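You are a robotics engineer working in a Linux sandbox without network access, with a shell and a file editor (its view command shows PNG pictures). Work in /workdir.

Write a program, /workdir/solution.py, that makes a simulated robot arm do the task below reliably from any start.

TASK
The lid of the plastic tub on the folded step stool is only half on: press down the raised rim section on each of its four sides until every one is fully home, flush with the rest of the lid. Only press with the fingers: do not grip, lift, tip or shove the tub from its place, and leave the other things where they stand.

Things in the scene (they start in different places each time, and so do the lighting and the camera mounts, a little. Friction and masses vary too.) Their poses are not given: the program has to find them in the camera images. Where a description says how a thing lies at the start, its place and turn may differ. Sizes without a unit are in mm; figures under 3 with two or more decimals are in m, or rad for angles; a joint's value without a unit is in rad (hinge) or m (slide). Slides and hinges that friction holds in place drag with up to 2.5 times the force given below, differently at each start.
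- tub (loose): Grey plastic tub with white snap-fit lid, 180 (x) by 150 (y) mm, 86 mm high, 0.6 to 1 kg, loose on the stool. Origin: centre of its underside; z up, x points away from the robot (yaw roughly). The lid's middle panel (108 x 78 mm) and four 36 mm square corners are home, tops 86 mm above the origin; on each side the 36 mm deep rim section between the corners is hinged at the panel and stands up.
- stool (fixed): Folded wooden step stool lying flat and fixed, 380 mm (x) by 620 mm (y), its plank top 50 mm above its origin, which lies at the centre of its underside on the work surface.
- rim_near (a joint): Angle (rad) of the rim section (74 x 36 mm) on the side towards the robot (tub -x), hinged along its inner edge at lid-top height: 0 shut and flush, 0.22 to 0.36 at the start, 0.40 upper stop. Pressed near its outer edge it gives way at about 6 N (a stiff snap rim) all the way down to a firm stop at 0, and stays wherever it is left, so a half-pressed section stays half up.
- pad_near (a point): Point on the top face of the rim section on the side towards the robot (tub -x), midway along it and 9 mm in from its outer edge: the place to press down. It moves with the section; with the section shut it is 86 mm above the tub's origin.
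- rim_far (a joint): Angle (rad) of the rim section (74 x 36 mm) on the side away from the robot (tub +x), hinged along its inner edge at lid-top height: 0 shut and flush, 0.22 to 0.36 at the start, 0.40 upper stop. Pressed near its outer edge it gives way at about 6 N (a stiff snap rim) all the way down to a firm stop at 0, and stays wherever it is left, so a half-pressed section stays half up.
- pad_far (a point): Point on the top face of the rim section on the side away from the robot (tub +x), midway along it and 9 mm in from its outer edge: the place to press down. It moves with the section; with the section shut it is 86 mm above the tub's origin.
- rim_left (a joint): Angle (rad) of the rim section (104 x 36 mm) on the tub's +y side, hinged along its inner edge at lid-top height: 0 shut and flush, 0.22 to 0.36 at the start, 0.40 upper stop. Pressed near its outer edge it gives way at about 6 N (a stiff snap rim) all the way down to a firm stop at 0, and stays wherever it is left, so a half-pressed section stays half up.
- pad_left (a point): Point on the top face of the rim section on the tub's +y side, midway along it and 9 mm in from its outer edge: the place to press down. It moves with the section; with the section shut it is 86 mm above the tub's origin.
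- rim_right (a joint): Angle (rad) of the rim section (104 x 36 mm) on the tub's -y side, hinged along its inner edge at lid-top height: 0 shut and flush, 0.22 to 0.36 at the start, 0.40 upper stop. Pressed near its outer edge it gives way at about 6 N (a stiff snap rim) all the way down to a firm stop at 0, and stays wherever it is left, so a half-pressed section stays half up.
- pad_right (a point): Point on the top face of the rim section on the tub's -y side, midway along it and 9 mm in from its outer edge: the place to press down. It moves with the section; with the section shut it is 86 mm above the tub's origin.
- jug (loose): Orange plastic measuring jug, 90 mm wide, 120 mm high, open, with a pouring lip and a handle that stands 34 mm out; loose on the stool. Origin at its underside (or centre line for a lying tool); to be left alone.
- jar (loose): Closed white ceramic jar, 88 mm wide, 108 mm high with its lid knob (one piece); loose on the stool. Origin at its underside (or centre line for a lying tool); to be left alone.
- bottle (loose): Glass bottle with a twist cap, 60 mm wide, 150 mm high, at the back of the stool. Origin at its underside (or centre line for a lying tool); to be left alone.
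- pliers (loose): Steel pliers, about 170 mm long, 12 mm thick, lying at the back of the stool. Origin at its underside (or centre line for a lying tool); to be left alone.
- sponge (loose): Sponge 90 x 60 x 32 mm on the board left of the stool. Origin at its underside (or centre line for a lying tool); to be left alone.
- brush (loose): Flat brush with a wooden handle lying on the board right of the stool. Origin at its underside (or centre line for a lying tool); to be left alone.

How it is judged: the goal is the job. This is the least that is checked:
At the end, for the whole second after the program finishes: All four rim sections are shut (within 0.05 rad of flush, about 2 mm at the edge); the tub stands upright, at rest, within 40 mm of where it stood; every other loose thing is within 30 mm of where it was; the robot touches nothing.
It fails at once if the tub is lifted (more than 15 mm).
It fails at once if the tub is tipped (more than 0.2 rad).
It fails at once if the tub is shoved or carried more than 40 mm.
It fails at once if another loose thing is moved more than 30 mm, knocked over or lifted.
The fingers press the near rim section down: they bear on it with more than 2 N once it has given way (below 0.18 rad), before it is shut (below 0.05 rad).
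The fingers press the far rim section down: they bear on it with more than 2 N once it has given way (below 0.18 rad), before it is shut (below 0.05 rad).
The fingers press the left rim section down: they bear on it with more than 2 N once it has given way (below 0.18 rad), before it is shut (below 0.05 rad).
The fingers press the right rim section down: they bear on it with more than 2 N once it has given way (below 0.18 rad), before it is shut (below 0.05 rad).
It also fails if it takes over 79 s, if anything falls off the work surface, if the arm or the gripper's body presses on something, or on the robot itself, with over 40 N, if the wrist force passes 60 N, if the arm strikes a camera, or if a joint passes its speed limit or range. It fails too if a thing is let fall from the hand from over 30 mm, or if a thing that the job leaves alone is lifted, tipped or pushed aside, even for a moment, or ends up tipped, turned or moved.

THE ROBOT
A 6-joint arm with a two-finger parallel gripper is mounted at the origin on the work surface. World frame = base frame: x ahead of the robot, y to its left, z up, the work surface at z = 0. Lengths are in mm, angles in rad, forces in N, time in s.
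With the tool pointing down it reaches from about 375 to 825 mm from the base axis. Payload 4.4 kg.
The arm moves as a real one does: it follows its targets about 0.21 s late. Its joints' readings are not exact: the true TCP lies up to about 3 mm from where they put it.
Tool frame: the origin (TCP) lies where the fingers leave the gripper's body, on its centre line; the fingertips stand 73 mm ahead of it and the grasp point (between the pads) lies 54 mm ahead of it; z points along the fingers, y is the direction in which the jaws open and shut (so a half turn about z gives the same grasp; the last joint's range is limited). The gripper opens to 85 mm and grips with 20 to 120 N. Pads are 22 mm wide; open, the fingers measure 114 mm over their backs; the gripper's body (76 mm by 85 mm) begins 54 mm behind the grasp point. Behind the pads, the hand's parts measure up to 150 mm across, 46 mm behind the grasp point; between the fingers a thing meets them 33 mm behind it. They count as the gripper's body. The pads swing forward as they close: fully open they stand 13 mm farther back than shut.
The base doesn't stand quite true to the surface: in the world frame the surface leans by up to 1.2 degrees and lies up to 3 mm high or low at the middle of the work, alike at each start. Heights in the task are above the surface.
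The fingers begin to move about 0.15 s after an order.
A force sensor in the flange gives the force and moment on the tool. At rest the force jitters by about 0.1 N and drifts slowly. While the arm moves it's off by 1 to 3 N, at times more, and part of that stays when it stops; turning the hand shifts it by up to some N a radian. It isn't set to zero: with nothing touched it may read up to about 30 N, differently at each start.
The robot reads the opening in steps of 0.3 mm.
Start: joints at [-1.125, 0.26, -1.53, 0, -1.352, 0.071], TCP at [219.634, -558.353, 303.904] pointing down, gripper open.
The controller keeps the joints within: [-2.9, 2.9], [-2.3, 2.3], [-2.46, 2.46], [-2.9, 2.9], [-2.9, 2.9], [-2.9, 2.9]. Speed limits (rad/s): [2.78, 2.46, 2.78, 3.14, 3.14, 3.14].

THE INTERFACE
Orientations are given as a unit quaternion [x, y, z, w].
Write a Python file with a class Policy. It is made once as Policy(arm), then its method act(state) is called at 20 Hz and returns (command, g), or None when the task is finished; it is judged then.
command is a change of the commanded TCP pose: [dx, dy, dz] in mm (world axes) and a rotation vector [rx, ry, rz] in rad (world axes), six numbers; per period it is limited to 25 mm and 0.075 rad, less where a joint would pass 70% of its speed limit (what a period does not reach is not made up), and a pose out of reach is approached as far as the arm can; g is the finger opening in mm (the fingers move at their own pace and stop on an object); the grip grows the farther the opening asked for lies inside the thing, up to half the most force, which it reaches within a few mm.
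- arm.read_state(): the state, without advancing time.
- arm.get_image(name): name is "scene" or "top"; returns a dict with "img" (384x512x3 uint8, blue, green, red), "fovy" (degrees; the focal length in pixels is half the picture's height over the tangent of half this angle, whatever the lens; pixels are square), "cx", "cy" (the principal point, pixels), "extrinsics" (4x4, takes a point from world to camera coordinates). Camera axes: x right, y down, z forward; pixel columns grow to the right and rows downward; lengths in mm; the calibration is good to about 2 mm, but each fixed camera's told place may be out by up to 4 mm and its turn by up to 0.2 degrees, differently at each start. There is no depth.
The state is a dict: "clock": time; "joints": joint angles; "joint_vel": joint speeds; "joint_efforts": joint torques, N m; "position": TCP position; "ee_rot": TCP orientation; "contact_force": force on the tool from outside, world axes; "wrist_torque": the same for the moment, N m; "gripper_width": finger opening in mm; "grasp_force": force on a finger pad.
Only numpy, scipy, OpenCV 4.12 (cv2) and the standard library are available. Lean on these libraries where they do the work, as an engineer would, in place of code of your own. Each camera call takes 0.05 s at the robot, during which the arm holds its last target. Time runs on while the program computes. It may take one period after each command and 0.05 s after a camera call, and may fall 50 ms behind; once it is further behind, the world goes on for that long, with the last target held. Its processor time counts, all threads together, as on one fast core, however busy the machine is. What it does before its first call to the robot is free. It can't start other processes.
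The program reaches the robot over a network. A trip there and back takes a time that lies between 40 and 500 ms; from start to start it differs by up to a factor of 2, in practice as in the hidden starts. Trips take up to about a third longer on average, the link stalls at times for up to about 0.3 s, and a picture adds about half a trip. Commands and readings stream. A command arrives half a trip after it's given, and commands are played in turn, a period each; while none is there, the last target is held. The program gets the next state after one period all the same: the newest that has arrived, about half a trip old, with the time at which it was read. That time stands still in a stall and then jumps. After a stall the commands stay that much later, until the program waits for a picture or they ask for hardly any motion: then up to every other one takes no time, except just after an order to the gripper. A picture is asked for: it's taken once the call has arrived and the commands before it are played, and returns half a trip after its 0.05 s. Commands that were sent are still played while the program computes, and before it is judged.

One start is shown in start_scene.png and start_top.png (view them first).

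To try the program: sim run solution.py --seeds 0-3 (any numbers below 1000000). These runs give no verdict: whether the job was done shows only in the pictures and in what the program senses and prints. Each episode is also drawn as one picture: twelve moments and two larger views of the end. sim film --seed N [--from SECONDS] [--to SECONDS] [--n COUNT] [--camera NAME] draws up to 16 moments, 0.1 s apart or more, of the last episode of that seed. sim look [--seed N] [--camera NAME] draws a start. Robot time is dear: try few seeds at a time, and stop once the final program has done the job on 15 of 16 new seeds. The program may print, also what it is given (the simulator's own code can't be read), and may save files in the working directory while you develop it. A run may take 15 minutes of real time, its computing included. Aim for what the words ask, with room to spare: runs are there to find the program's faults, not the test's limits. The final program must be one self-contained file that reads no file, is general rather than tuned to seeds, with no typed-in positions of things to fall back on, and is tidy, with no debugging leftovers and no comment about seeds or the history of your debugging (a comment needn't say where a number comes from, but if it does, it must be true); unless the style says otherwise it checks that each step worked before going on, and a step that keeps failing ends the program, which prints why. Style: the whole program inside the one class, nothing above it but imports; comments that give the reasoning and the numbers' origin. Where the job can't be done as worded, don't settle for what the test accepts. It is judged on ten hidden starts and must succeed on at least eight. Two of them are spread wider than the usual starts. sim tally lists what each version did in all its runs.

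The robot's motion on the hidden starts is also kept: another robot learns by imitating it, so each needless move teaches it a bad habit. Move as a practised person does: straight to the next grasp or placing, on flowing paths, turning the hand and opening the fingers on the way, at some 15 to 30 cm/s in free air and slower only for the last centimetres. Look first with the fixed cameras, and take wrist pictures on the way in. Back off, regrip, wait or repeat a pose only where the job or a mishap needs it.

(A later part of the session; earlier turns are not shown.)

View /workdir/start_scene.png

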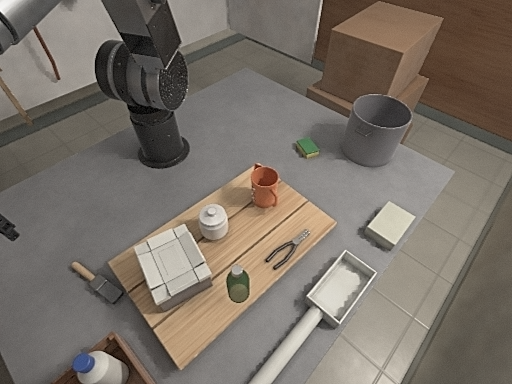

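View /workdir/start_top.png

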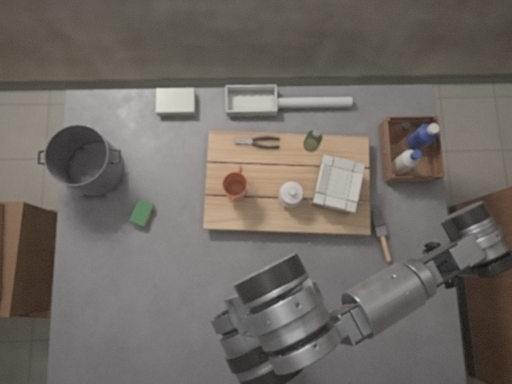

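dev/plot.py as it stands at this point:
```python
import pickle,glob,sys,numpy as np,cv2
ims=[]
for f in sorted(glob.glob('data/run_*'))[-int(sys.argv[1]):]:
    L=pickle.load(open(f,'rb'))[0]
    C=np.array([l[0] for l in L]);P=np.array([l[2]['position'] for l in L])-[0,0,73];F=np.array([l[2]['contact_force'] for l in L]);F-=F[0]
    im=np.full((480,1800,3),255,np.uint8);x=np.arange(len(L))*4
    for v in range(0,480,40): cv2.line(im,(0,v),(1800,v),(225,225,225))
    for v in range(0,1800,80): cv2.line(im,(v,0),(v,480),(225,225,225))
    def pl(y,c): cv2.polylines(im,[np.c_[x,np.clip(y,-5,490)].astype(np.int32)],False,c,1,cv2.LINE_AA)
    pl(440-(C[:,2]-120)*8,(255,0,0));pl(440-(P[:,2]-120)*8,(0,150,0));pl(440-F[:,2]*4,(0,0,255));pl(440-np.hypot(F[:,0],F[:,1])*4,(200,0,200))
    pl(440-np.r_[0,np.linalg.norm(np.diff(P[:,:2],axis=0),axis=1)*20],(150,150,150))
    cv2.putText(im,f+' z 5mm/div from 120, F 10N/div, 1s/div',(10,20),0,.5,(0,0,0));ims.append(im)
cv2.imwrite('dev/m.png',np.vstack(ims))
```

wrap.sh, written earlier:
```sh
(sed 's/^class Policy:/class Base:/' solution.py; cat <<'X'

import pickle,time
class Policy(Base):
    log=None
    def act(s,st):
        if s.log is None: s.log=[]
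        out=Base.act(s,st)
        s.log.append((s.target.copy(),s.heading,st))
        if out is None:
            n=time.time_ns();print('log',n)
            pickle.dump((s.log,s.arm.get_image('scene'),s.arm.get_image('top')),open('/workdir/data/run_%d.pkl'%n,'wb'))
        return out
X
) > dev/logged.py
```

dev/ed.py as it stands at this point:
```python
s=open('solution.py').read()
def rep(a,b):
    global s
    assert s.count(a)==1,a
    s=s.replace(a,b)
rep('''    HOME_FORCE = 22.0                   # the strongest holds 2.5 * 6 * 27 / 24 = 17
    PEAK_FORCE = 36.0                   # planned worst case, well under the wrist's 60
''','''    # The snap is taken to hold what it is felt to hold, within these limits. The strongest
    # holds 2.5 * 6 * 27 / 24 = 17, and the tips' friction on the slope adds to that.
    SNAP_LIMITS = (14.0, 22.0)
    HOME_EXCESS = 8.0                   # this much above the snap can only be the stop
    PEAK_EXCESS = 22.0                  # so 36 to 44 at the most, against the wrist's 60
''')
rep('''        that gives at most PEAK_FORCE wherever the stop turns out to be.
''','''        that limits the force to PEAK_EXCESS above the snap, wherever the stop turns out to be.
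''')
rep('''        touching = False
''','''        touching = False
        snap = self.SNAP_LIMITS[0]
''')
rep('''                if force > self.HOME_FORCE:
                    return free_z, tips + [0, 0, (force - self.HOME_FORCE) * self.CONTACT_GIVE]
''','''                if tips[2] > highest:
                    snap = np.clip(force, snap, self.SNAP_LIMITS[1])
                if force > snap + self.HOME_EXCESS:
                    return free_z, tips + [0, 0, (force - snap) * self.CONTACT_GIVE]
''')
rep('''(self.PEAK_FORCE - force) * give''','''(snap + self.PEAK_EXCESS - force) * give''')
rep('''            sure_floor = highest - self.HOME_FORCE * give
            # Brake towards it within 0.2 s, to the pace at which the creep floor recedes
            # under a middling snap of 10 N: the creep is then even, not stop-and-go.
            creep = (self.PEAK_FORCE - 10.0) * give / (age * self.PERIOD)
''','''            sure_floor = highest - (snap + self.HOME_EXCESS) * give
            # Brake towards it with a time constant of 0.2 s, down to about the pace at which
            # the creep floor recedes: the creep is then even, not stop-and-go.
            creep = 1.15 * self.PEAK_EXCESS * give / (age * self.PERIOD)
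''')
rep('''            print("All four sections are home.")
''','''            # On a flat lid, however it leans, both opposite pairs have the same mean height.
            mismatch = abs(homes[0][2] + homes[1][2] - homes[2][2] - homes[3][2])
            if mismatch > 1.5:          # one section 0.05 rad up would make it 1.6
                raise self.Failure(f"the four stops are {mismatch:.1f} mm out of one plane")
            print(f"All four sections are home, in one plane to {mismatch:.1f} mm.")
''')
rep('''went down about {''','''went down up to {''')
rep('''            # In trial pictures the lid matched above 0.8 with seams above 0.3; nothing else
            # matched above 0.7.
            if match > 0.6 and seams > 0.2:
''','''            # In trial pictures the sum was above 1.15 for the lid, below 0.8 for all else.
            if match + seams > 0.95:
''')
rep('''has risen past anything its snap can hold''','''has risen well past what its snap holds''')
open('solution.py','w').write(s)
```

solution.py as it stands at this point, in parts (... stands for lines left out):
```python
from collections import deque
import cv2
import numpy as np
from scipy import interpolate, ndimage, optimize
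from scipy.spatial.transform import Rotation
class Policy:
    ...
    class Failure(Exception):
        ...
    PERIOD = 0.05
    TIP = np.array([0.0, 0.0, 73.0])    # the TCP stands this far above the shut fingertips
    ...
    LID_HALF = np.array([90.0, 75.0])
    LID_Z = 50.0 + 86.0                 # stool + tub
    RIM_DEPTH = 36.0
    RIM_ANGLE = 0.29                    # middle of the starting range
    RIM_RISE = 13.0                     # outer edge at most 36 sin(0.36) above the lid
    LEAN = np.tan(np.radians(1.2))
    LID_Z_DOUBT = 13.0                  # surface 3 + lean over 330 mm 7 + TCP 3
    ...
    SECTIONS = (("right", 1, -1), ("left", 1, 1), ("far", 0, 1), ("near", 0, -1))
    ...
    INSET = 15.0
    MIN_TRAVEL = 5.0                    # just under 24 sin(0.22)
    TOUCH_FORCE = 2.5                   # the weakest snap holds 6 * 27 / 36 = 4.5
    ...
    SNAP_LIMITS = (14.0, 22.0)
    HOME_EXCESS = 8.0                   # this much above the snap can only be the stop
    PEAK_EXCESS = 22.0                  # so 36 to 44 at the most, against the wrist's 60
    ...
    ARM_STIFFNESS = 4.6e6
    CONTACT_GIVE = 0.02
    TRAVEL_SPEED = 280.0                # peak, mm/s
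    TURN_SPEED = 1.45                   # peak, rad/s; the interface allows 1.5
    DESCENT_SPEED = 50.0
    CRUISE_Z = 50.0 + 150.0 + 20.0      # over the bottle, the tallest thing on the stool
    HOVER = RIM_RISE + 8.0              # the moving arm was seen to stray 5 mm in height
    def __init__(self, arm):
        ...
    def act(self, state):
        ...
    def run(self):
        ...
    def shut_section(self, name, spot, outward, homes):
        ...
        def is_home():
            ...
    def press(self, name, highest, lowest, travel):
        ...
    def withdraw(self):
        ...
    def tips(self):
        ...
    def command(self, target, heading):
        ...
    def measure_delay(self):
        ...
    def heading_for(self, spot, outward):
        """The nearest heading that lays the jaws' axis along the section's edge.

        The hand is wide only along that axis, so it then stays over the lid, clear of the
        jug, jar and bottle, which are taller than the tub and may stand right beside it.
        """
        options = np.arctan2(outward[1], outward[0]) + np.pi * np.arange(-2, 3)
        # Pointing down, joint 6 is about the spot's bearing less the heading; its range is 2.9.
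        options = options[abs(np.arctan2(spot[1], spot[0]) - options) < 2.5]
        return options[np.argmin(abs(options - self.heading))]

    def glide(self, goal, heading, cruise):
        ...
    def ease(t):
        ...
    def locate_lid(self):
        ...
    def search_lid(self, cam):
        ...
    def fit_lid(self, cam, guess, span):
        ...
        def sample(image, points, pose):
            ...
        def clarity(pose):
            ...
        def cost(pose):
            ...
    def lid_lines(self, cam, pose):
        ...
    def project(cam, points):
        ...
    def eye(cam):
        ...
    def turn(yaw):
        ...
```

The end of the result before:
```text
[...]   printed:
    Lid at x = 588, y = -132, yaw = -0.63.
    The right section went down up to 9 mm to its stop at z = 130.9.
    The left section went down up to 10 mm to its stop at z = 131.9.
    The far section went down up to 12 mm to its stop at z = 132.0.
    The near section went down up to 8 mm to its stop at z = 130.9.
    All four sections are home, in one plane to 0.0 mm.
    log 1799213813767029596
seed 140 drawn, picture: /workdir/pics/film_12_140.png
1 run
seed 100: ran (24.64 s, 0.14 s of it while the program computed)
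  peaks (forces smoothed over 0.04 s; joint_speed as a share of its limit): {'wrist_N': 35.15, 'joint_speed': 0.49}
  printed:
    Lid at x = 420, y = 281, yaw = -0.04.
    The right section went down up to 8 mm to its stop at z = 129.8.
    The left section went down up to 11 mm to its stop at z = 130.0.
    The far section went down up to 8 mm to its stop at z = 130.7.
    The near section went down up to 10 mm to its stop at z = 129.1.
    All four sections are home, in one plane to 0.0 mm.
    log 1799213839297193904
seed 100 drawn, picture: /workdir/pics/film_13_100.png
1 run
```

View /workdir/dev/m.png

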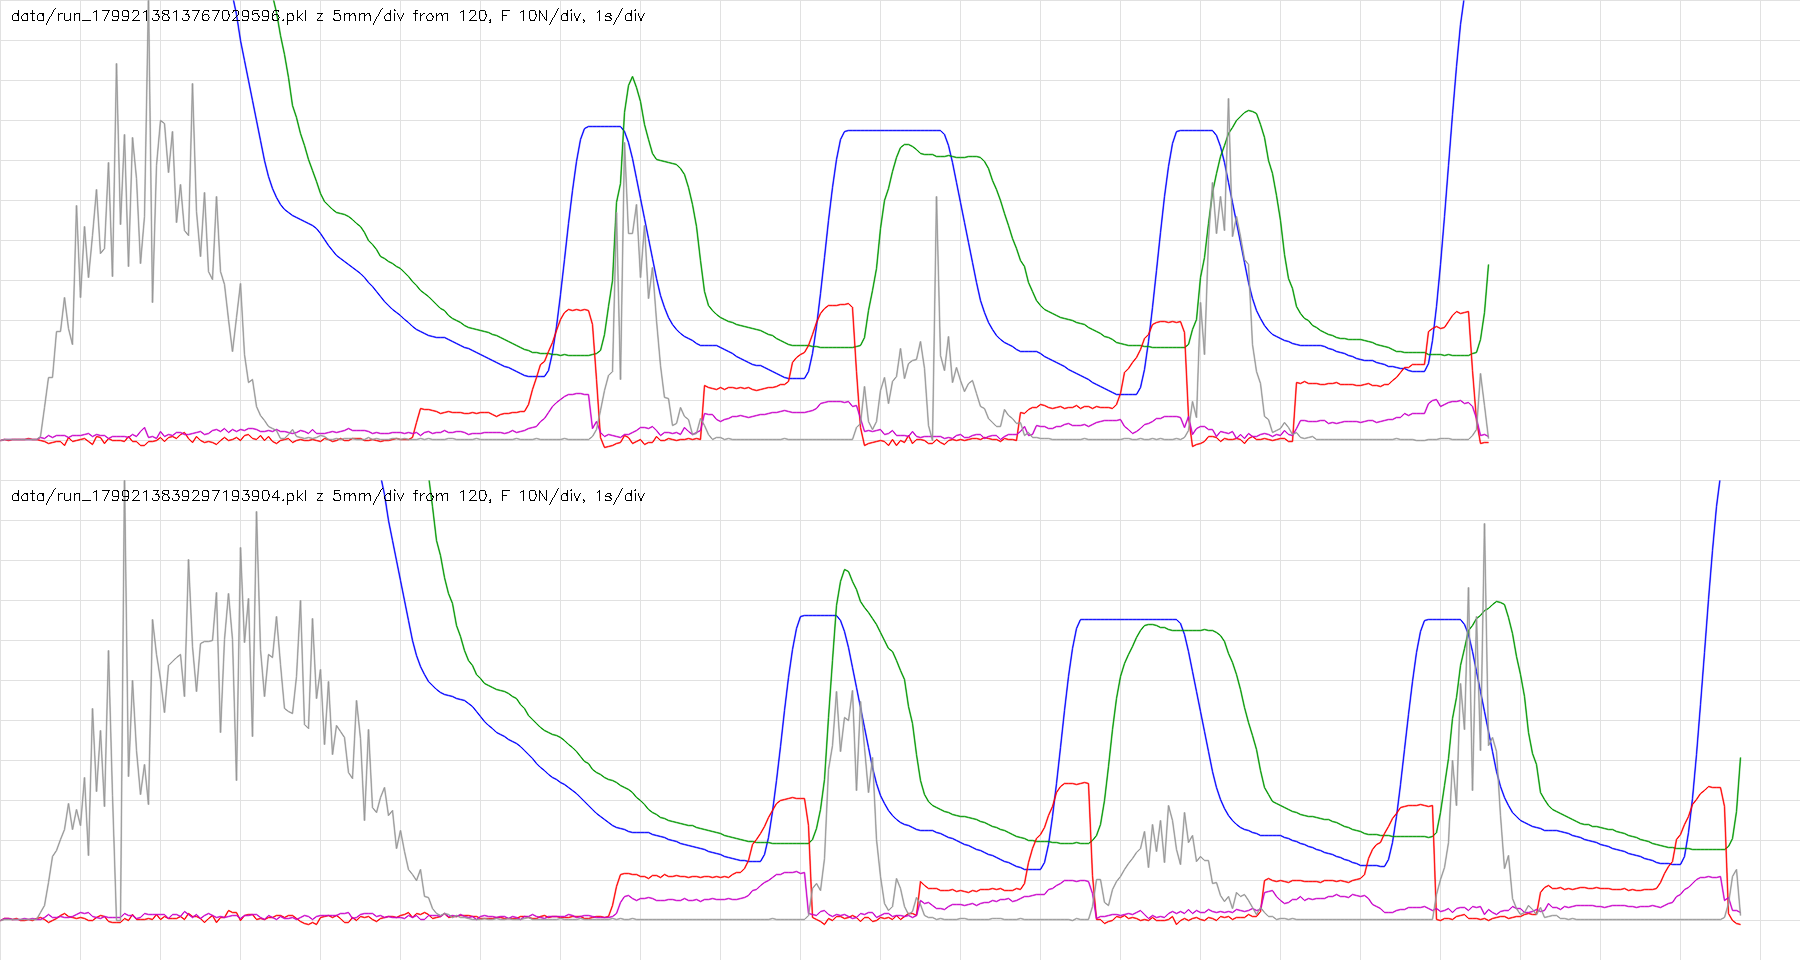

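```bash
cd /workdir; sim film --seed 140 --from 12.5 --to 17 --n 4; sed -n 1,215p solution.py; awk 'length>102' solution.py
```

View /workdir/pics/film_12_140.png

```text
picture: /workdir/pics/part_1_140.png
from collections import deque

import cv2
import numpy as np
from scipy import interpolate, ndimage, optimize
from scipy.spatial.transform import Rotation


class Policy:
    """Presses the four raised rim sections of the tub's lid home with the shut fingertips.

    The lid is located once with the two fixed cameras. Its height is then felt: a section
    counts as home when the force has risen well past what its snap holds, after a travel
    and at a height that fit the lid. Lengths are in mm, forces in N; heights are those of
    the fingertips. The steps are generators that yield one command per period.
    """

    class Failure(Exception):
        """A step could not be done; the text says why."""

    PERIOD = 0.05
    TIP = np.array([0.0, 0.0, 73.0])    # the TCP stands this far above the shut fingertips

    # The lid, from the task's description.
    LID_HALF = np.array([90.0, 75.0])
    LID_Z = 50.0 + 86.0                 # stool + tub
    RIM_DEPTH = 36.0
    RIM_ANGLE = 0.29                    # middle of the starting range
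    RIM_RISE = 13.0                     # outer edge at most 36 sin(0.36) above the lid
    LEAN = np.tan(np.radians(1.2))
    LID_Z_DOUBT = 13.0                  # surface 3 + lean over 330 mm 7 + TCP 3
    # Name, tub axis and sign of each section, beginning on the side the arm comes from.
    # Opposite sections follow one another, so that the hand turns only once.
    SECTIONS = (("right", 1, -1), ("left", 1, 1), ("far", 0, 1), ("near", 0, -1))

    # The 22 mm wide tips lie across the section. Centred 15 mm in from its edge they cover
    # the pad point and bear on the slope 32 mm from the hinge; 8 mm of camera error
    # inwards still leaves a lever of 24 mm.
    INSET = 15.0
    MIN_TRAVEL = 5.0                    # just under 24 sin(0.22)
    TOUCH_FORCE = 2.5                   # the weakest snap holds 6 * 27 / 36 = 4.5
    # The snap is taken to hold what it is felt to hold, within these limits. The strongest
    # holds 2.5 * 6 * 27 / 24 = 17, and the tips' friction on the slope adds to that.
    SNAP_LIMITS = (14.0, 22.0)
    HOME_EXCESS = 8.0                   # this much above the snap can only be the stop
    PEAK_EXCESS = 22.0                  # so 36 to 44 at the most, against the wrist's 60

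    # Measured by pressing on the shut lid: the arm yields reach^2 / 4.6e6 mm per N, the
    # fingers and tub 0.02 mm per N.
    ARM_STIFFNESS = 4.6e6
    CONTACT_GIVE = 0.02

    TRAVEL_SPEED = 280.0                # peak, mm/s
    TURN_SPEED = 1.45                   # peak, rad/s; the interface allows 1.5
    DESCENT_SPEED = 50.0
    CRUISE_Z = 50.0 + 150.0 + 20.0      # over the bottle, the tallest thing on the stool
    HOVER = RIM_RISE + 8.0              # the moving arm was seen to stray 5 mm in height

    def __init__(self, arm):
        self.arm = arm
        self.state = None
        self.forces = deque(maxlen=7)   # latest vertical force readings
        self.sent = deque(maxlen=40)    # commanded fingertip positions, newest first
        self.delays = deque([20], maxlen=7)     # periods by which the readings trail them
        self.target = None              # commanded fingertip position
        self.heading = None             # commanded direction of the tool's x axis
        self.rotation = None            # commanded tool orientation
        self.job = self.run()

    def act(self, state):
        self.state = state
        self.forces.append(state["contact_force"][2])
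        self.measure_delay()
        return next(self.job, None)

    # ------------------------------------------------------------------ the job

    def run(self):
        self.target = self.tips()
        self.rotation = Rotation.from_quat(self.state["ee_rot"])
        self.heading = self.rotation.as_euler("xyz")[2]
        try:
            centre, yaw = self.locate_lid()
            homes = []
            for name, axis, sign in self.SECTIONS:
                outward = sign * self.turn(yaw)[:2, axis]
                spot = centre + (self.LID_HALF[axis] - self.INSET) * outward
                homes.append((yield from self.shut_section(name, spot, outward, homes)))
            # On a flat lid, however it leans, both opposite pairs have the same mean height.
            mismatch = abs(homes[0][2] + homes[1][2] - homes[2][2] - homes[3][2])
            if mismatch > 1.5:          # one section 0.05 rad up would make it 1.6
                raise self.Failure(f"the four stops are {mismatch:.1f} mm out of one plane")
            print(f"All four sections are home, in one plane to {mismatch:.1f} mm.")
        except self.Failure as failure:
            print(f"Stopped: {failure}.")
        yield from self.withdraw()

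    def shut_section(self, name, spot, outward, homes):
        """Press one section home; returns the point where the fingertips met its stop."""
        # Sections already shut tell the lid's height here, but for the lean and 0.7 mm of slack.
        bounds = [(self.LID_Z, self.LID_Z_DOUBT)]
        bounds += [(h[2], self.LEAN * np.linalg.norm(h[:2] - spot) + 0.7) for h in homes]
        highest = min(z + doubt for z, doubt in bounds)
        lowest = max(z - doubt for z, doubt in bounds)
        heading = self.heading_for(spot, outward)
        hover = highest + self.HOVER
        yield from self.glide([*spot, hover], heading, hover if homes else self.CRUISE_Z)
        touch, stop = yield from self.press(name, highest, lowest, self.MIN_TRAVEL)

        def is_home():
            return stop[2] < highest + 0.5 and touch - stop[2] > self.MIN_TRAVEL - 1.0

        if not is_home():
            # Most likely the lever was too short. How much travel is left is now unknown.
            print(f"The {name} section stopped short; pressing again nearer its edge.")
            yield from self.glide([*(spot + 7.0 * outward), hover], heading, hover)
            second_touch, stop = yield from self.press(name, min(highest, stop[2]), lowest, 0.0)
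            touch = max(touch, second_touch)
            if not is_home():
                raise self.Failure(f"the {name} section did not go down in two presses")
        print(f"The {name} section went down up to {touch - stop[2]:.0f} mm "
              f"to its stop at z = {stop[2]:.1f}.")
        return stop

    def press(self, name, highest, lowest, travel):
        """Descend on to a stop that lies between two heights and at least `travel` below the
        first touch. Returns the last height free of touch and the point of the stop.

        A command shows in the readings up to 1 s later, and at the stop 1 mm of command adds
        up to 20 N, so watching the force is not enough. The command is kept above a floor
        that limits the force to PEAK_EXCESS above the snap, wherever the stop turns out to be.
        """
        give = (self.target[:2] @ self.target[:2]) / self.ARM_STIFFNESS + self.CONTACT_GIVE
        free_above = highest + self.RIM_RISE
        zero = free_z = clock = None
        touching = False
        snap = self.SNAP_LIMITS[0]
        stalled = 0
        for _ in range(round(15.0 / self.PERIOD)):
            stalled += self.state["clock"] == clock
            tips, clock = self.tips(), self.state["clock"]
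            age = min(int(np.median(self.delays)) + stalled, len(self.sent) - 1)
            creep_floor = np.inf
            if tips[2] > free_above:
                # Zero the sensor on the way in, as every turn and move shifts it.
                zero, free_z = np.median(self.forces), tips[2]
            elif zero is not None:      # readings before that still show the previous press
                force = self.forces[-1] - zero
                touching = touching or force > self.TOUCH_FORCE
                if not touching:
                    free_z = tips[2]
                    highest = min(highest, free_z - travel)
                if tips[2] > highest:
                    snap = np.clip(force, snap, self.SNAP_LIMITS[1])
                if force > snap + self.HOME_EXCESS:
                    return free_z, tips + [0, 0, (force - snap) * self.CONTACT_GIVE]
                if tips[2] < lowest - 3.0:
                    break
                # The command that this reading answers gave this force, so a little deeper is
                # safe too. Reckoning from the command rather than the position read leaves
                # out the joints' friction, which holds the arm 0 to 4 mm above its command.
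                creep_floor = self.sent[age][2] - (snap + self.PEAK_EXCESS - force) * give
            # Down to the highest place the stop can have, there is no need to creep.
            sure_floor = highest - (snap + self.HOME_EXCESS) * give
            # Brake towards it with a time constant of 0.2 s, down to about the pace at which
            # the creep floor recedes: the creep is then even, not stop-and-go.
            creep = 1.15 * self.PEAK_EXCESS * give / (age * self.PERIOD)
            speed = np.clip((self.target[2] - sure_floor) / 0.2, creep, self.DESCENT_SPEED)
            drop = np.clip(self.target[2] - min(sure_floor, creep_floor), 0.0, speed * self.PERIOD)
            yield self.command(self.target - [0, 0, drop], self.heading)
        raise self.Failure(f"no firm stop was felt under the {name} section")

    def withdraw(self):
        """Lift clear of the lid, and see in the readings that the fingers have left it."""
        start = self.target
        clear = self.LID_Z + self.LID_Z_DOUBT + self.HOVER
        if start[2] >= clear:
            return
        for share in self.ease(np.linspace(0, 1, 13)[1:]):
            yield self.command(start + [0, 0, share * (clear + 10.0 - start[2])], self.heading)
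        for _ in range(40):
            if self.tips()[2] > start[2] + 10.0:
                return
            yield self.command(self.target, self.heading)
        print("The hand was not seen to leave the lid.")

    # ------------------------------------------------------------------ motion

    def tips(self):
        return np.asarray(self.state["position"]) - self.TIP

    def command(self, target, heading):
        """One period's step to a fingertip position, pointing down with the fingers shut."""
        rotation = Rotation.from_euler("xz", [np.pi, heading])
        step = np.r_[target - self.target, (rotation * self.rotation.inv()).as_rotvec()]
        self.target, self.heading, self.rotation = np.array(target), heading, rotation
        self.sent.appendleft(self.target)
        return step, 0.0

    def measure_delay(self):
        """While the hand moves across briskly, find how old the command is that it has reached."""
        if len(self.sent) < 3:
            return
        path = np.array(self.sent)[:, :2]
        age = np.argmin(np.linalg.norm(path - self.tips()[:2], axis=1))
        if np.linalg.norm(np.gradient(path, axis=0)[age]) > 60.0 * self.PERIOD:
            self.delays.append(age + 1)     # one period to spare

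    def heading_for(self, spot, outward):
        """The nearest heading that lays the jaws' axis along the section's edge.

        The hand is wide only along that axis, so it then stays over the lid, clear of the
        jug, jar and bottle, which are taller than the tub and may stand right beside it.
        """
        options = np.arctan2(outward[1], outward[0]) + np.pi * np.arange(-2, 3)
```

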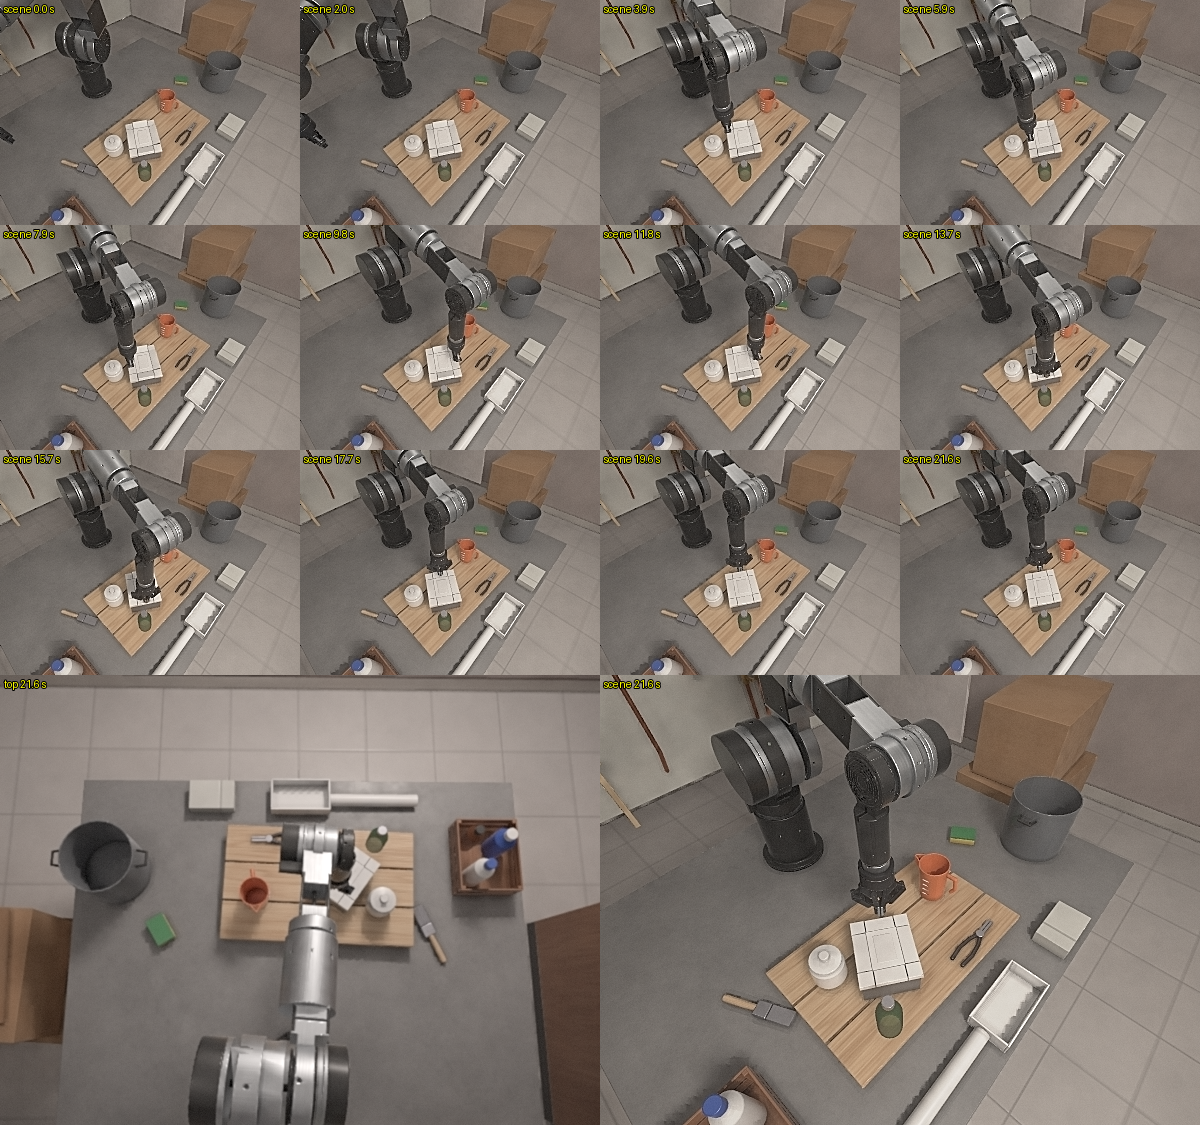

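```bash
cd /workdir; python3 - <<'E'
s=open('solution.py').read()
a='''        options = options[abs(np.arctan2(spot[1], spot[0]) - options) < 2.5]
        return options[np.argmin(abs(options - self.heading))]
'''
b='''        # Of two equally long turns, take the one towards the middle of that range.
        wrist = abs(np.arctan2(spot[1], spot[0]) - options)
        effort = np.where(wrist < 2.5, abs(options - self.heading) + 0.1 * wrist, np.inf)
        return options[np.argmin(effort)]
'''
assert a in s
open('solution.py','w').write(s.replace(a,b))
E
sim run solution.py --seeds 3000-3007
```

```text
seed 3000: ran (22.47 s, 0.11 s of it while the program computed)
  peaks (forces smoothed over 0.04 s; joint_speed as a share of its limit): {'wrist_N': 35.2, 'joint_speed': 0.47}
  printed:
    Lid at x = 513, y = 31, yaw = 0.26.
    The right section went down up to 7 mm to its stop at z = 131.0.
    The left section went down up to 9 mm to its stop at z = 130.7.
    The far section went down up to 14 mm to its stop at z = 131.5.
    The near section went down up to 9 mm to its stop at z = 130.0.
    All four sections are home, in one plane to 0.1 mm.
seed 3001: ran (21.32 s, 0.1 s of it while the program computed)
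  peaks (forces smoothed over 0.04 s; joint_speed as a share of its limit): {'wrist_N': 34.87, 'joint_speed': 0.46}
  printed:
    Lid at x = 564, y = -33, yaw = 0.25.
    The right section went down up to 11 mm to its stop at z = 131.4.
    The left section went down up to 7 mm to its stop at z = 131.3.
    The far section went down up to 9 mm to its stop at z = 132.1.
    The near section went down up to 7 mm to its stop at z = 130.5.
    All four sections are home, in one plane to 0.0 mm.
seed 3002: ran (22.61 s, 0.11 s of it while the program computed)
  peaks (forces smoothed over 0.04 s; joint_speed as a share of its limit): {'wrist_N': 33.21, 'joint_speed': 0.47}
  printed:
    Lid at x = 444, y = -286, yaw = -0.25.
    The right section went down up to 10 mm to its stop at z = 129.3.
    The left section went down up to 9 mm to its stop at z = 129.8.
    The far section went down up to 9 mm to its stop at z = 130.3.
    The near section went down up to 9 mm to its stop at z = 128.7.
    All four sections are home, in one plane to 0.0 mm.
seed 3003: ran (23.92 s, 0.12 s of it while the program computed)
  peaks (forces smoothed over 0.04 s; joint_speed as a share of its limit): {'wrist_N': 51.41, 'joint_speed': 0.48}
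  printed:
    Lid at x = 510, y = 344, yaw = -0.02.
    The right section went down up to 10 mm to its stop at z = 130.9.
    The left section went down up to 11 mm to its stop at z = 131.0.
    The far section went down up to 9 mm to its stop at z = 131.7.
    The near section went down up to 5 mm to its stop at z = 130.2.
    All four sections are home, in one plane to 0.0 mm.
seed 3004: ran (24.47 s, 0.13 s of it while the program computed)
  peaks (forces smoothed over 0.04 s; joint_speed as a share of its limit): {'wrist_N': 32.93, 'joint_speed': 0.48}
  printed:
    Lid at x = 510, y = 241, yaw = 0.12.
    The right section went down up to 10 mm to its stop at z = 131.0.
    The left section went down up to 13 mm to its stop at z = 130.8.
    The far section went down up to 11 mm to its stop at z = 131.7.
    The near section went down up to 8 mm to its stop at z = 130.2.
    All four sections are home, in one plane to 0.0 mm.
seed 3005: ran (23.56 s, 0.14 s of it while the program computed)
  peaks (forces smoothed over 0.04 s; joint_speed as a share of its limit): {'wrist_N': 36.67, 'joint_speed': 0.48}
  printed:
    Lid at x = 523, y = 251, yaw = 0.12.
    The right section went down up to 11 mm to its stop at z = 131.1.
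    The left section went down up to 7 mm to its stop at z = 131.1.
    The far section went down up to 14 mm to its stop at z = 131.8.
    The near section went down up to 9 mm to its stop at z = 130.3.
    All four sections are home, in one plane to 0.1 mm.
seed 3006: ran (22.91 s, 0.12 s of it while the program computed)
  peaks (forces smoothed over 0.04 s; joint_speed as a share of its limit): {'wrist_N': 34.07, 'joint_speed': 0.49}
  printed:
    Lid at x = 486, y = 232, yaw = -0.30.
    The right section went down up to 8 mm to its stop at z = 130.4.
    The left section went down up to 11 mm to its stop at z = 131.0.
    The far section went down up to 13 mm to its stop at z = 131.4.
    The near section went down up to 7 mm to its stop at z = 129.9.
    All four sections are home, in one plane to 0.1 mm.
seed 3007: ran (21.52 s, 0.12 s of it while the program computed)
  peaks (forces smoothed over 0.04 s; joint_speed as a share of its limit): {'wrist_N': 34.94, 'joint_speed': 0.46}
  printed:
    Lid at x = 534, y = -134, yaw = 0.24.
    The right section went down up to 9 mm to its stop at z = 130.9.
    The left section went down up to 8 mm to its stop at z = 130.8.
    The far section went down up to 11 mm to its stop at z = 131.7.
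    The near section went down up to 7 mm to its stop at z = 130.0.
    All four sections are home, in one plane to 0.0 mm.
seed 3000 drawn, picture: /workdir/pics/film_21_3000.png
seed 3001 drawn, picture: /workdir/pics/film_21_3001.png
seed 3002 drawn, picture: /workdir/pics/film_21_3002.png
seed 3003 drawn, picture: /workdir/pics/film_21_3003.png
seed 3004 drawn, picture: /workdir/pics/film_21_3004.png
seed 3005 drawn, picture: /workdir/pics/film_21_3005.png
seed 3006 drawn, picture: /workdir/pics/film_21_3006.png
seed 3007 drawn, picture: /workdir/pics/film_21_3007.png
8 run
```

```bash
cd /workdir; sh dev/wrap.sh; sim run dev/logged.py --seeds 3003; python3 dev/plot.py 1; python3 - <<'E'
import pickle,glob,numpy as np
np.set_printoptions(precision=1,suppress=True)
L=pickle.load(open(sorted(glob.glob('data/run_*'))[-1],'rb'))[0]
F=np.array([np.linalg.norm(l[2]['contact_force']-L[0][2]['contact_force']) for l in L]);k=F.argmax()
for c,h,s in L[k-65:k+4]: print('%.2f'%s['clock'],c,s['position']-[0,0,73],s['contact_force']-L[0][2]['contact_force'])
E
```

View /workdir/dev/m.png

```text
seed 3003: ran (24.63 s, 0.12 s of it while the program computed)
  peaks (forces smoothed over 0.04 s; joint_speed as a share of its limit): {'wrist_N': 51.41, 'joint_speed': 0.48}
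  printed:
    Lid at x = 510, y = 344, yaw = -0.02.
    The right section went down up to 10 mm to its stop at z = 130.9.
    The left section went down up to 11 mm to its stop at z = 131.0.
    The far section went down up to 9 mm to its stop at z = 131.7.
    The near section went down up to 5 mm to its stop at z = 130.2.
    All four sections are home, in one plane to 0.0 mm.
    log 1799213928867785765
seed 3003 drawn, picture: /workdir/pics/film_22_3003.png
1 run
18.75 [502.8 348.4 158.6] [587.5 343.4 131.4] [ 7.2 -1.5 25.5]
18.79 [489.6 348.4 158.6] [587.  343.1 131.7] [ 4.6 -0.2  3.3]
18.84 [477.  348.2 158.6] [585.5 342.1 133.3] [ 0.5 -1.6  0.4]
18.89 [465.5 347.7 158.6] [583.3 341.3 135.8] [ 2.2 -3.  -0.3]
18.94 [455.3 347.1 158.6] [578.9 341.2 139.1] [ 2.4 -2.4  0.4]
18.98 [446.9 346.5 158.6] [574.6 341.6 141.6] [ 2.  -2.   0.3]
19.02 [440.5 345.9 158.6] [566.5 342.6 145.4] [ 1.3 -1.5  0.5]
19.10 [436.5 345.5 158.1] [550.4 343.7 150.7] [ 1.4 -1.6 -0.5]
19.15 [435.4 345.4 156.7] [537.9 344.1 153.5] [ 0.9 -1.8  1.9]
19.20 [435.4 345.4 154.6] [525.6 345.  155.5] [ 0.4 -1.5  0.4]
19.25 [435.4 345.4 152.1] [512.9 345.6 157. ] [ 1.4 -2.1 -0.2]
19.28 [435.4 345.4 149.6] [504.3 345.7 157.6] [ 0.8 -1.4 -1.4]
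19.35 [435.4 345.4 147.1] [487.7 345.7 158.6] [ 1.4 -1.6 -0.7]
19.39 [435.4 345.4 144.6] [477.9 345.4 159. ] [ 1.1 -1.4 -0.3]
19.45 [435.4 345.4 142.1] [465.5 344.8 159.5] [-0.4 -1.5  0.8]
19.49 [435.4 345.4 139.6] [457.9 344.4 159.9] [ 1.8 -1.5  0.5]
19.55 [435.4 345.4 137.7] [449.4 343.8 160.3] [ 1.  -1.7  1.2]
19.60 [435.4 345.4 136.2] [444.4 343.6 160.4] [ 1.3 -2.1  0. ]
19.65 [435.4 345.4 135.1] [441.4 343.8 159.8] [ 0.3 -1.9  1.2]
19.70 [435.4 345.4 134.2] [439.8 344.2 158.3] [ 0.7 -1.6  1.1]
19.72 [435.4 345.4 133.6] [439.4 344.3 157.6] [ 0.4 -1.1  0.3]
19.80 [435.4 345.4 133.1] [438.6 345.  154.2] [ 1.2 -1.3  0.6]
19.85 [435.4 345.4 132.8] [438.2 345.2 151.5] [ 1.2 -1.1  0.3]
19.90 [435.4 345.4 132.5] [437.7 345.2 148.5] [ 1.2 -1.3  0.7]
19.94 [435.4 345.4 132.3] [437.3 345.1 145.7] [ 1.4 -2.   0.4]
20.00 [435.4 345.4 132.1] [436.6 344.8 141.9] [ 0.2 -1.9  0.7]
20.05 [435.4 345.4 131.9] [436.  344.6 139.1] [ 1.1 -1.   0.4]
20.10 [435.4 345.4 131.5] [435.6 344.4 136.9] [ 1.7 -1.3  1.4]
20.15 [435.4 345.4 130.7] [435.4 344.4 135.5] [ 1.  -1.5  0.7]
20.20 [435.4 345.4 130.2] [435.4 344.5 134.7] [ 0.2 -3.3 10. ]
20.25 [435.4 345.4 129.7] [435.4 344.6 134.5] [-1.7 -5.5 17.1]
20.30 [435.4 345.4 129.4] [435.4 344.7 134.4] [-4.  -7.6 18.4]
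20.35 [435.4 345.4 129.1] [435.4 344.7 134.3] [-5.  -7.8 19.8]
20.39 [435.4 345.4 128.8] [435.6 344.9 134.3] [-5.9 -6.6 20.2]
20.45 [435.4 345.4 128.6] [435.6 344.9 134.1] [-6.5 -5.8 20.2]
20.50 [435.4 345.4 128.4] [435.6 345.  134. ] [-6.2 -5.5 20.2]
20.51 [435.4 345.4 128.3] [435.7 345.  134. ] [-6.3 -5.1 20.2]
20.60 [435.4 345.4 128.1] [435.8 345.1 133.7] [-7.  -5.  20.3]
20.65 [435.4 345.4 128.1] [435.9 345.2 133.3] [-7.  -4.5 20.3]
20.68 [435.4 345.4 128.1] [435.8 345.2 133. ] [-6.8 -4.  19.9]
20.75 [435.4 345.4 128.1] [435.9 345.2 132.3] [-7.3 -3.7 19.8]
20.80 [435.4 345.4 128.1] [435.9 345.2 131.8] [-7.5 -2.3 20.2]
20.84 [435.4 345.4 128.1] [435.8 345.2 131.4] [-7.2 -2.1 19.9]
20.89 [435.4 345.4 127.9] [435.8 345.2 131.1] [-7.6 -2.6 20.1]
20.95 [435.4 345.4 127.7] [435.8 345.2 130.7] [-7.7 -3.1 20.6]
20.99 [435.4 345.4 127.5] [435.8 345.2 130.5] [-7.8 -3.2 21.1]
21.04 [435.4 345.4 127.3] [435.8 345.2 130.4] [-8.3 -3.  22.4]
21.10 [435.4 345.4 127.1] [435.8 345.1 130.3] [-8.9 -3.6 24.5]
21.15 [435.4 345.4 127. ] [435.8 345.2 130.3] [-9.5 -3.6 24.6]
21.19 [435.4 345.4 126.8] [435.8 345.2 130.3] [-9.8 -3.7 24.9]
21.24 [435.4 345.4 126.6] [435.8 345.2 130.3] [-9.6 -3.9 24.9]
21.27 [435.4 345.4 126.5] [435.9 345.2 130.3] [-9.7 -4.1 25.1]
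21.35 [435.4 345.4 126.5] [435.8 345.2 130.2] [-10.2  -4.4  25.6]
21.39 [435.4 345.4 126.5] [435.8 345.2 130.2] [-10.6  -4.5  26.1]
21.45 [435.4 345.4 126.5] [435.8 345.2 130.2] [-11.1  -4.6  27.2]
21.49 [435.4 345.4 126.5] [435.9 345.2 130.1] [-11.6  -4.9  28.2]
21.55 [435.4 345.4 126.5] [435.8 345.2 130.1] [-12.   -4.8  29.1]
21.60 [435.4 345.4 127.5] [435.8 345.2 130. ] [-12.5  -5.   30.1]
21.65 [435.4 345.4 130.5] [435.8 345.2 130. ] [-13.   -5.2  31. ]
21.69 [435.4 345.4 134.9] [435.9 345.2 130. ] [-13.1  -5.3  32.6]
21.75 [435.4 345.4 140.4] [435.9 345.2 129.8] [-14.3  -5.5  40.8]
21.79 [435.4 345.4 146.6] [435.9 345.2 129.8] [-15.3  -5.3  45.9]
21.84 [435.4 345.4 153.2] [435.9 345.2 129.7] [-15.5  -5.4  49.3]
21.89 [435.4 345.4 159.9] [435.9 345.2 129.7] [-15.8  -5.7  49.1]
21.95 [435.4 345.4 166.1] [435.9 345.2 129.7] [-15.7  -5.7  49. ]
21.99 [435.4 345.4 171.6] [435.9 345.2 129.7] [-16.   -5.8  49.5]
22.04 [435.4 345.4 176. ] [435.9 345.2 129.7] [-15.8  -5.8  49.3]
22.09 [435.4 345.4 178.9] [435.9 345.2 129.7] [-15.8  -5.8  49.4]
22.14 [435.4 345.4 180. ] [435.9 345.2 129.7] [-14.4  -5.   48.3]
```

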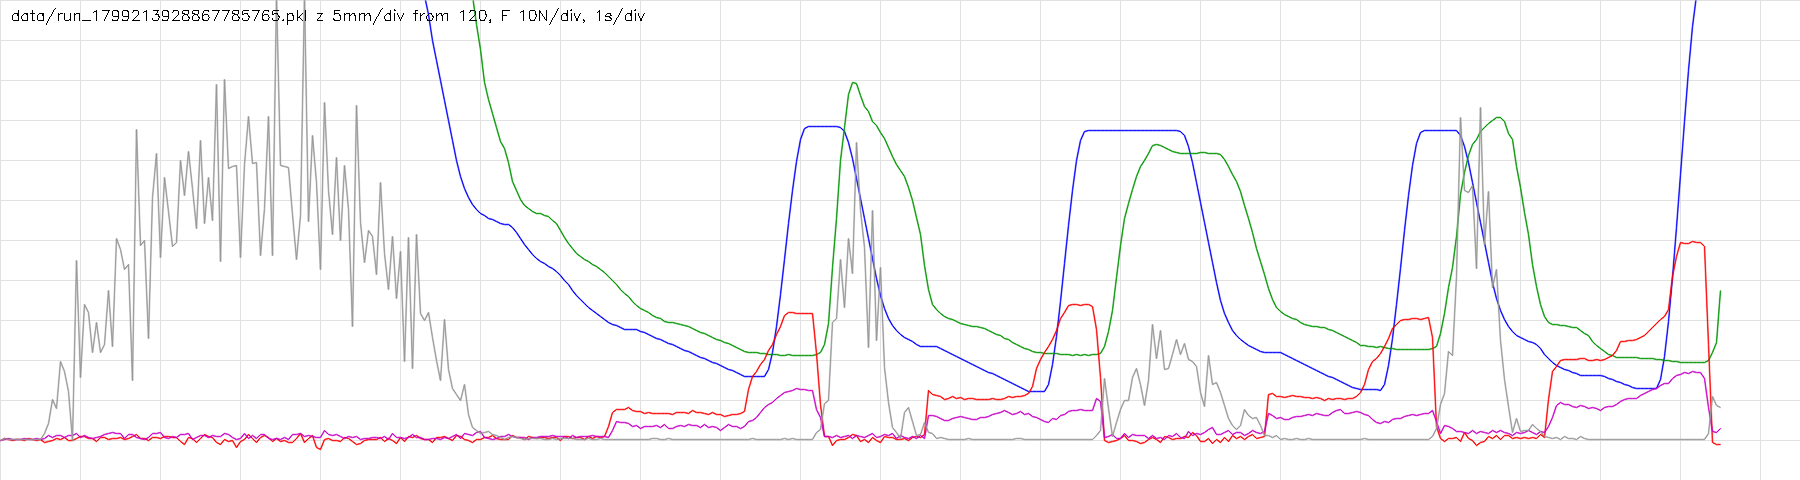

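```bash
cd /workdir; cat > dev/tq.py <<'E'
import pickle,glob,numpy as np
from scipy import ndimage
np.set_printoptions(precision=1,suppress=True,linewidth=160)
segs=[]
for f in sorted(glob.glob('data/run_*')):
    L=pickle.load(open(f,'rb'))[0]
    P=np.array([l[2]['position'] for l in L])-[0,0,73];F=np.array([l[2]['contact_force'] for l in L]);T=np.array([l[2]['wrist_torque'] for l in L])*1000
    lab,n=ndimage.label((F[:,2]-F[0,2]>3.5)&(P[:,2]<146))
    if n!=4: continue
    I=[np.where(lab==i+1)[0] for i in range(4)];c=np.mean([P[i[len(i)//2],:2] for i in I],0);row=[]
    for i in I:
        f0=np.median(F[i[0]-7:i[0]-1],0);t0=np.median(T[i[0]-7:i[0]-1],0);o=P[i[len(i)//2],:2]-c;o/=np.linalg.norm(o)
        zs=P[i,2].min();k=i[(P[i,2]>zs+1.5)][2:]
        a=np.array([-o[1],o[0]]);Fk=F[k]-f0;Tk=T[k]-t0
        row.append((Tk[:,:2]@a,Fk[:,:2]@o,Fk[:,2],Tk[:,:2]@o,Fk[:,:2]@a,P[i[0]-1,2]/2+P[i[0],2]/2-zs-.4))
    segs.append((f[-10:-4],c,row))
A=np.vstack([np.c_[r[4],r[2]] for s in segs for r in s[2]]);y=np.hstack([r[3] for s in segs for r in s[2]]);Lz=np.linalg.lstsq(A,y,rcond=None)[0][0];print('L',Lz)
for n,c,row in segs:
    print(n,c,'contact out',np.array([np.median(-(r[0]+Lz*r[1])/r[2]) for r in row]),'travel',np.array([r[5] for r in row]),'F',np.array([np.median(r[2]) for r in row]))
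E
python3 dev/tq.py
```

```text
L 175.7106990920662
456862 [512.1 194.5] contact out [17.  16.2  9.3 11.2] travel [ 8.8  9.  10.2  8.5] F [12.1  6.1 10.4 18.8]
553851 [518.8 -16.2] contact out [12.8 17.6 19.9 11.2] travel [ 8.9  6.  10.5 10.1] F [ 8.3 10.   5.9 13.2]
276931 [ 496.1 -186.6] contact out [31.7 15.   8.  22.1] travel [8.2 8.2 8.8 7.4] F [ 9.2 10.2  5.1 12.9]
677488 [528.2  70. ] contact out [ 0.9 24.2  9.9 16.5] travel [ 6.2 10.9  8.9  6.6] F [ 7.9  9.7  8.4 12.4]
638472 [538.2 111.5] contact out [21.7 22.8  0.3 11. ] travel [7.6 7.8 8.7 5.8] F [8.4 9.4 8.  8.5]
029596 [ 588.7 -132.5] contact out [21.  14.2 11.  13.3] travel [ 8.6  8.5 11.2  6.8] F [ 6.6 12.7  8.1 13.8]
193904 [420.7 280.7] contact out [19.  16.4 11.2 15.2] travel [7.5 9.1 6.8 8.4] F [10.3  6.5  8.9  6.8]
785765 [511.3 344.2] contact out [25.5 10.7 10.4 16.6] travel [9.2 9.4 8.2 5. ] F [ 6.1  9.9  9.9 19.6]
```

```bash
cd /workdir; cat > dev/ed.py <<'E'
s=open('solution.py').read()
def rep(a,b):
    global s
    assert s.count(a)==1,a
    s=s.replace(a,b)
rep('''Centred 15 mm in from its edge they cover
    # the pad point and bear on the slope 32 mm from the hinge; 8 mm of camera error
    # inwards still leaves a lever of 24 mm.
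    INSET = 15.0
''','''Centred 12 mm in from its edge they cover
    # the pad point and stay inside the lid's outline. Their outer side meets the slope
    # first, so an aim that errs 10 mm inwards still leaves a lever of about 24 mm.
    INSET = 12.0
''')
rep('''    SNAP_LIMITS = (14.0, 22.0)
    HOME_EXCESS = 8.0                   # this much above the snap can only be the stop
    PEAK_EXCESS = 22.0                  # so 36 to 44 at the most, against the wrist's 60
''','''    SNAP_LIMITS = (15.0, 22.0)
    HOME_EXCESS = 6.0                   # this much above the snap is the stop
    PEAK_FORCE = 35.0                   # of the wrist's 60: side load and joint slip add to it
''')
rep('''that limits the force to PEAK_EXCESS above the snap, wherever''','''that gives no more than about PEAK_FORCE, wherever''')
rep('''                touching = touching or force > self.TOUCH_FORCE
''','''                if not touching or tips[2] > highest:       # the stop is not yet bearing
                    snap = np.clip(force, snap, self.SNAP_LIMITS[1])
                touching = touching or force > self.TOUCH_FORCE
''')
rep('''                if tips[2] > highest:
                    snap = np.clip(force, snap, self.SNAP_LIMITS[1])
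''','')
rep('''(snap + self.PEAK_EXCESS - force) * give''','''(self.PEAK_FORCE - force) * give''')
rep('''1.15 * self.PEAK_EXCESS * give''','''1.25 * (self.PEAK_FORCE - snap) * give''')
open('solution.py','w').write(s)
E
python3 dev/ed.py; sim run solution.py --seeds 3003 | grep -v drawn;  sim run solution.py --seeds 4000-4007 | grep -v drawn
```

```text
seed 3003: ran (24.22 s, 0.12 s of it while the program computed)
  peaks (forces smoothed over 0.04 s; joint_speed as a share of its limit): {'wrist_N': 41.2, 'joint_speed': 0.48}
  printed:
    Lid at x = 510, y = 344, yaw = -0.02.
    The right section went down up to 11 mm to its stop at z = 130.8.
    The left section went down up to 14 mm to its stop at z = 130.9.
    The far section went down up to 11 mm to its stop at z = 131.7.
    The near section went down up to 5 mm to its stop at z = 130.2.
    All four sections are home, in one plane to 0.1 mm.
1 run
seed 4000: ran (23.77 s, 0.12 s of it while the program computed)
  peaks (forces smoothed over 0.04 s; joint_speed as a share of its limit): {'wrist_N': 34.14, 'joint_speed': 0.47}
  printed:
    Lid at x = 524, y = -45, yaw = 0.17.
    The right section went down up to 11 mm to its stop at z = 130.7.
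    The left section went down up to 9 mm to its stop at z = 130.9.
    The far section went down up to 12 mm to its stop at z = 131.5.
    The near section went down up to 7 mm to its stop at z = 129.9.
    All four sections are home, in one plane to 0.1 mm.
seed 4001: ran (21.07 s, 0.12 s of it while the program computed)
  peaks (forces smoothed over 0.04 s; joint_speed as a share of its limit): {'wrist_N': 33.46, 'joint_speed': 0.44}
  printed:
    Lid at x = 497, y = -354, yaw = 0.27.
    The right section went down up to 13 mm to its stop at z = 129.9.
    The left section went down up to 12 mm to its stop at z = 129.9.
    The far section went down up to 9 mm to its stop at z = 130.7.
    The near section went down up to 7 mm to its stop at z = 129.0.
    All four sections are home, in one plane to 0.0 mm.
seed 4002: ran (24.61 s, 0.12 s of it while the program computed)
  peaks (forces smoothed over 0.04 s; joint_speed as a share of its limit): {'wrist_N': 36.42, 'joint_speed': 0.48}
  printed:
    Lid at x = 568, y = 76, yaw = -0.05.
    The right section went down up to 12 mm to its stop at z = 131.2.
    The left section went down up to 10 mm to its stop at z = 131.6.
    The far section went down up to 13 mm to its stop at z = 132.2.
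    The near section went down up to 8 mm to its stop at z = 130.6.
    All four sections are home, in one plane to 0.0 mm.
seed 4003: ran (27.5 s, 0.12 s of it while the program computed)
  peaks (forces smoothed over 0.04 s; joint_speed as a share of its limit): {'wrist_N': 34.3, 'joint_speed': 0.47}
  printed:
    Lid at x = 493, y = 241, yaw = 0.33.
    The right section went down up to 9 mm to its stop at z = 130.9.
    The left section went down up to 10 mm to its stop at z = 130.5.
    The far section went down up to 10 mm to its stop at z = 131.4.
    The near section went down up to 10 mm to its stop at z = 129.9.
    All four sections are home, in one plane to 0.1 mm.
seed 4004: ran (20.12 s, 0.12 s of it while the program computed)
  peaks (forces smoothed over 0.04 s; joint_speed as a share of its limit): {'wrist_N': 34.19, 'joint_speed': 0.44}
  printed:
    Lid at x = 538, y = -176, yaw = 0.53.
    The right section went down up to 10 mm to its stop at z = 131.0.
    The left section went down up to 10 mm to its stop at z = 130.5.
    The far section went down up to 10 mm to its stop at z = 131.4.
    The near section went down up to 7 mm to its stop at z = 130.0.
    All four sections are home, in one plane to 0.1 mm.
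seed 4005: ran (23.88 s, 0.12 s of it while the program computed)
  peaks (forces smoothed over 0.04 s; joint_speed as a share of its limit): {'wrist_N': 32.53, 'joint_speed': 0.48}
  printed:
    Lid at x = 549, y = 71, yaw = -0.03.
    The right section went down up to 11 mm to its stop at z = 131.0.
    The left section went down up to 11 mm to its stop at z = 131.4.
    The far section went down up to 10 mm to its stop at z = 131.8.
    The near section went down up to 6 mm to its stop at z = 130.5.
    All four sections are home, in one plane to 0.1 mm.
seed 4006: ran (22.88 s, 0.12 s of it while the program computed)
  peaks (forces smoothed over 0.04 s; joint_speed as a share of its limit): {'wrist_N': 31.9, 'joint_speed': 0.46}
  printed:
    Lid at x = 447, y = -225, yaw = 0.04.
    The right section went down up to 12 mm to its stop at z = 129.5.
    The left section went down up to 13 mm to its stop at z = 129.7.
    The far section went down up to 9 mm to its stop at z = 130.4.
    The near section went down up to 13 mm to its stop at z = 128.8.
    All four sections are home, in one plane to 0.1 mm.
seed 4007: ran (21.6 s, 0.12 s of it while the program computed)
  peaks (forces smoothed over 0.04 s; joint_speed as a share of its limit): {'wrist_N': 33.56, 'joint_speed': 0.46}
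  printed:
    Lid at x = 455, y = -244, yaw = -0.05.
    The right section went down up to 8 mm to its stop at z = 129.4.
    The left section went down up to 9 mm to its stop at z = 129.9.
    The far section went down up to 9 mm to its stop at z = 130.5.
    The near section went down up to 10 mm to its stop at z = 128.8.
    All four sections are home, in one plane to 0.0 mm.
8 run
```

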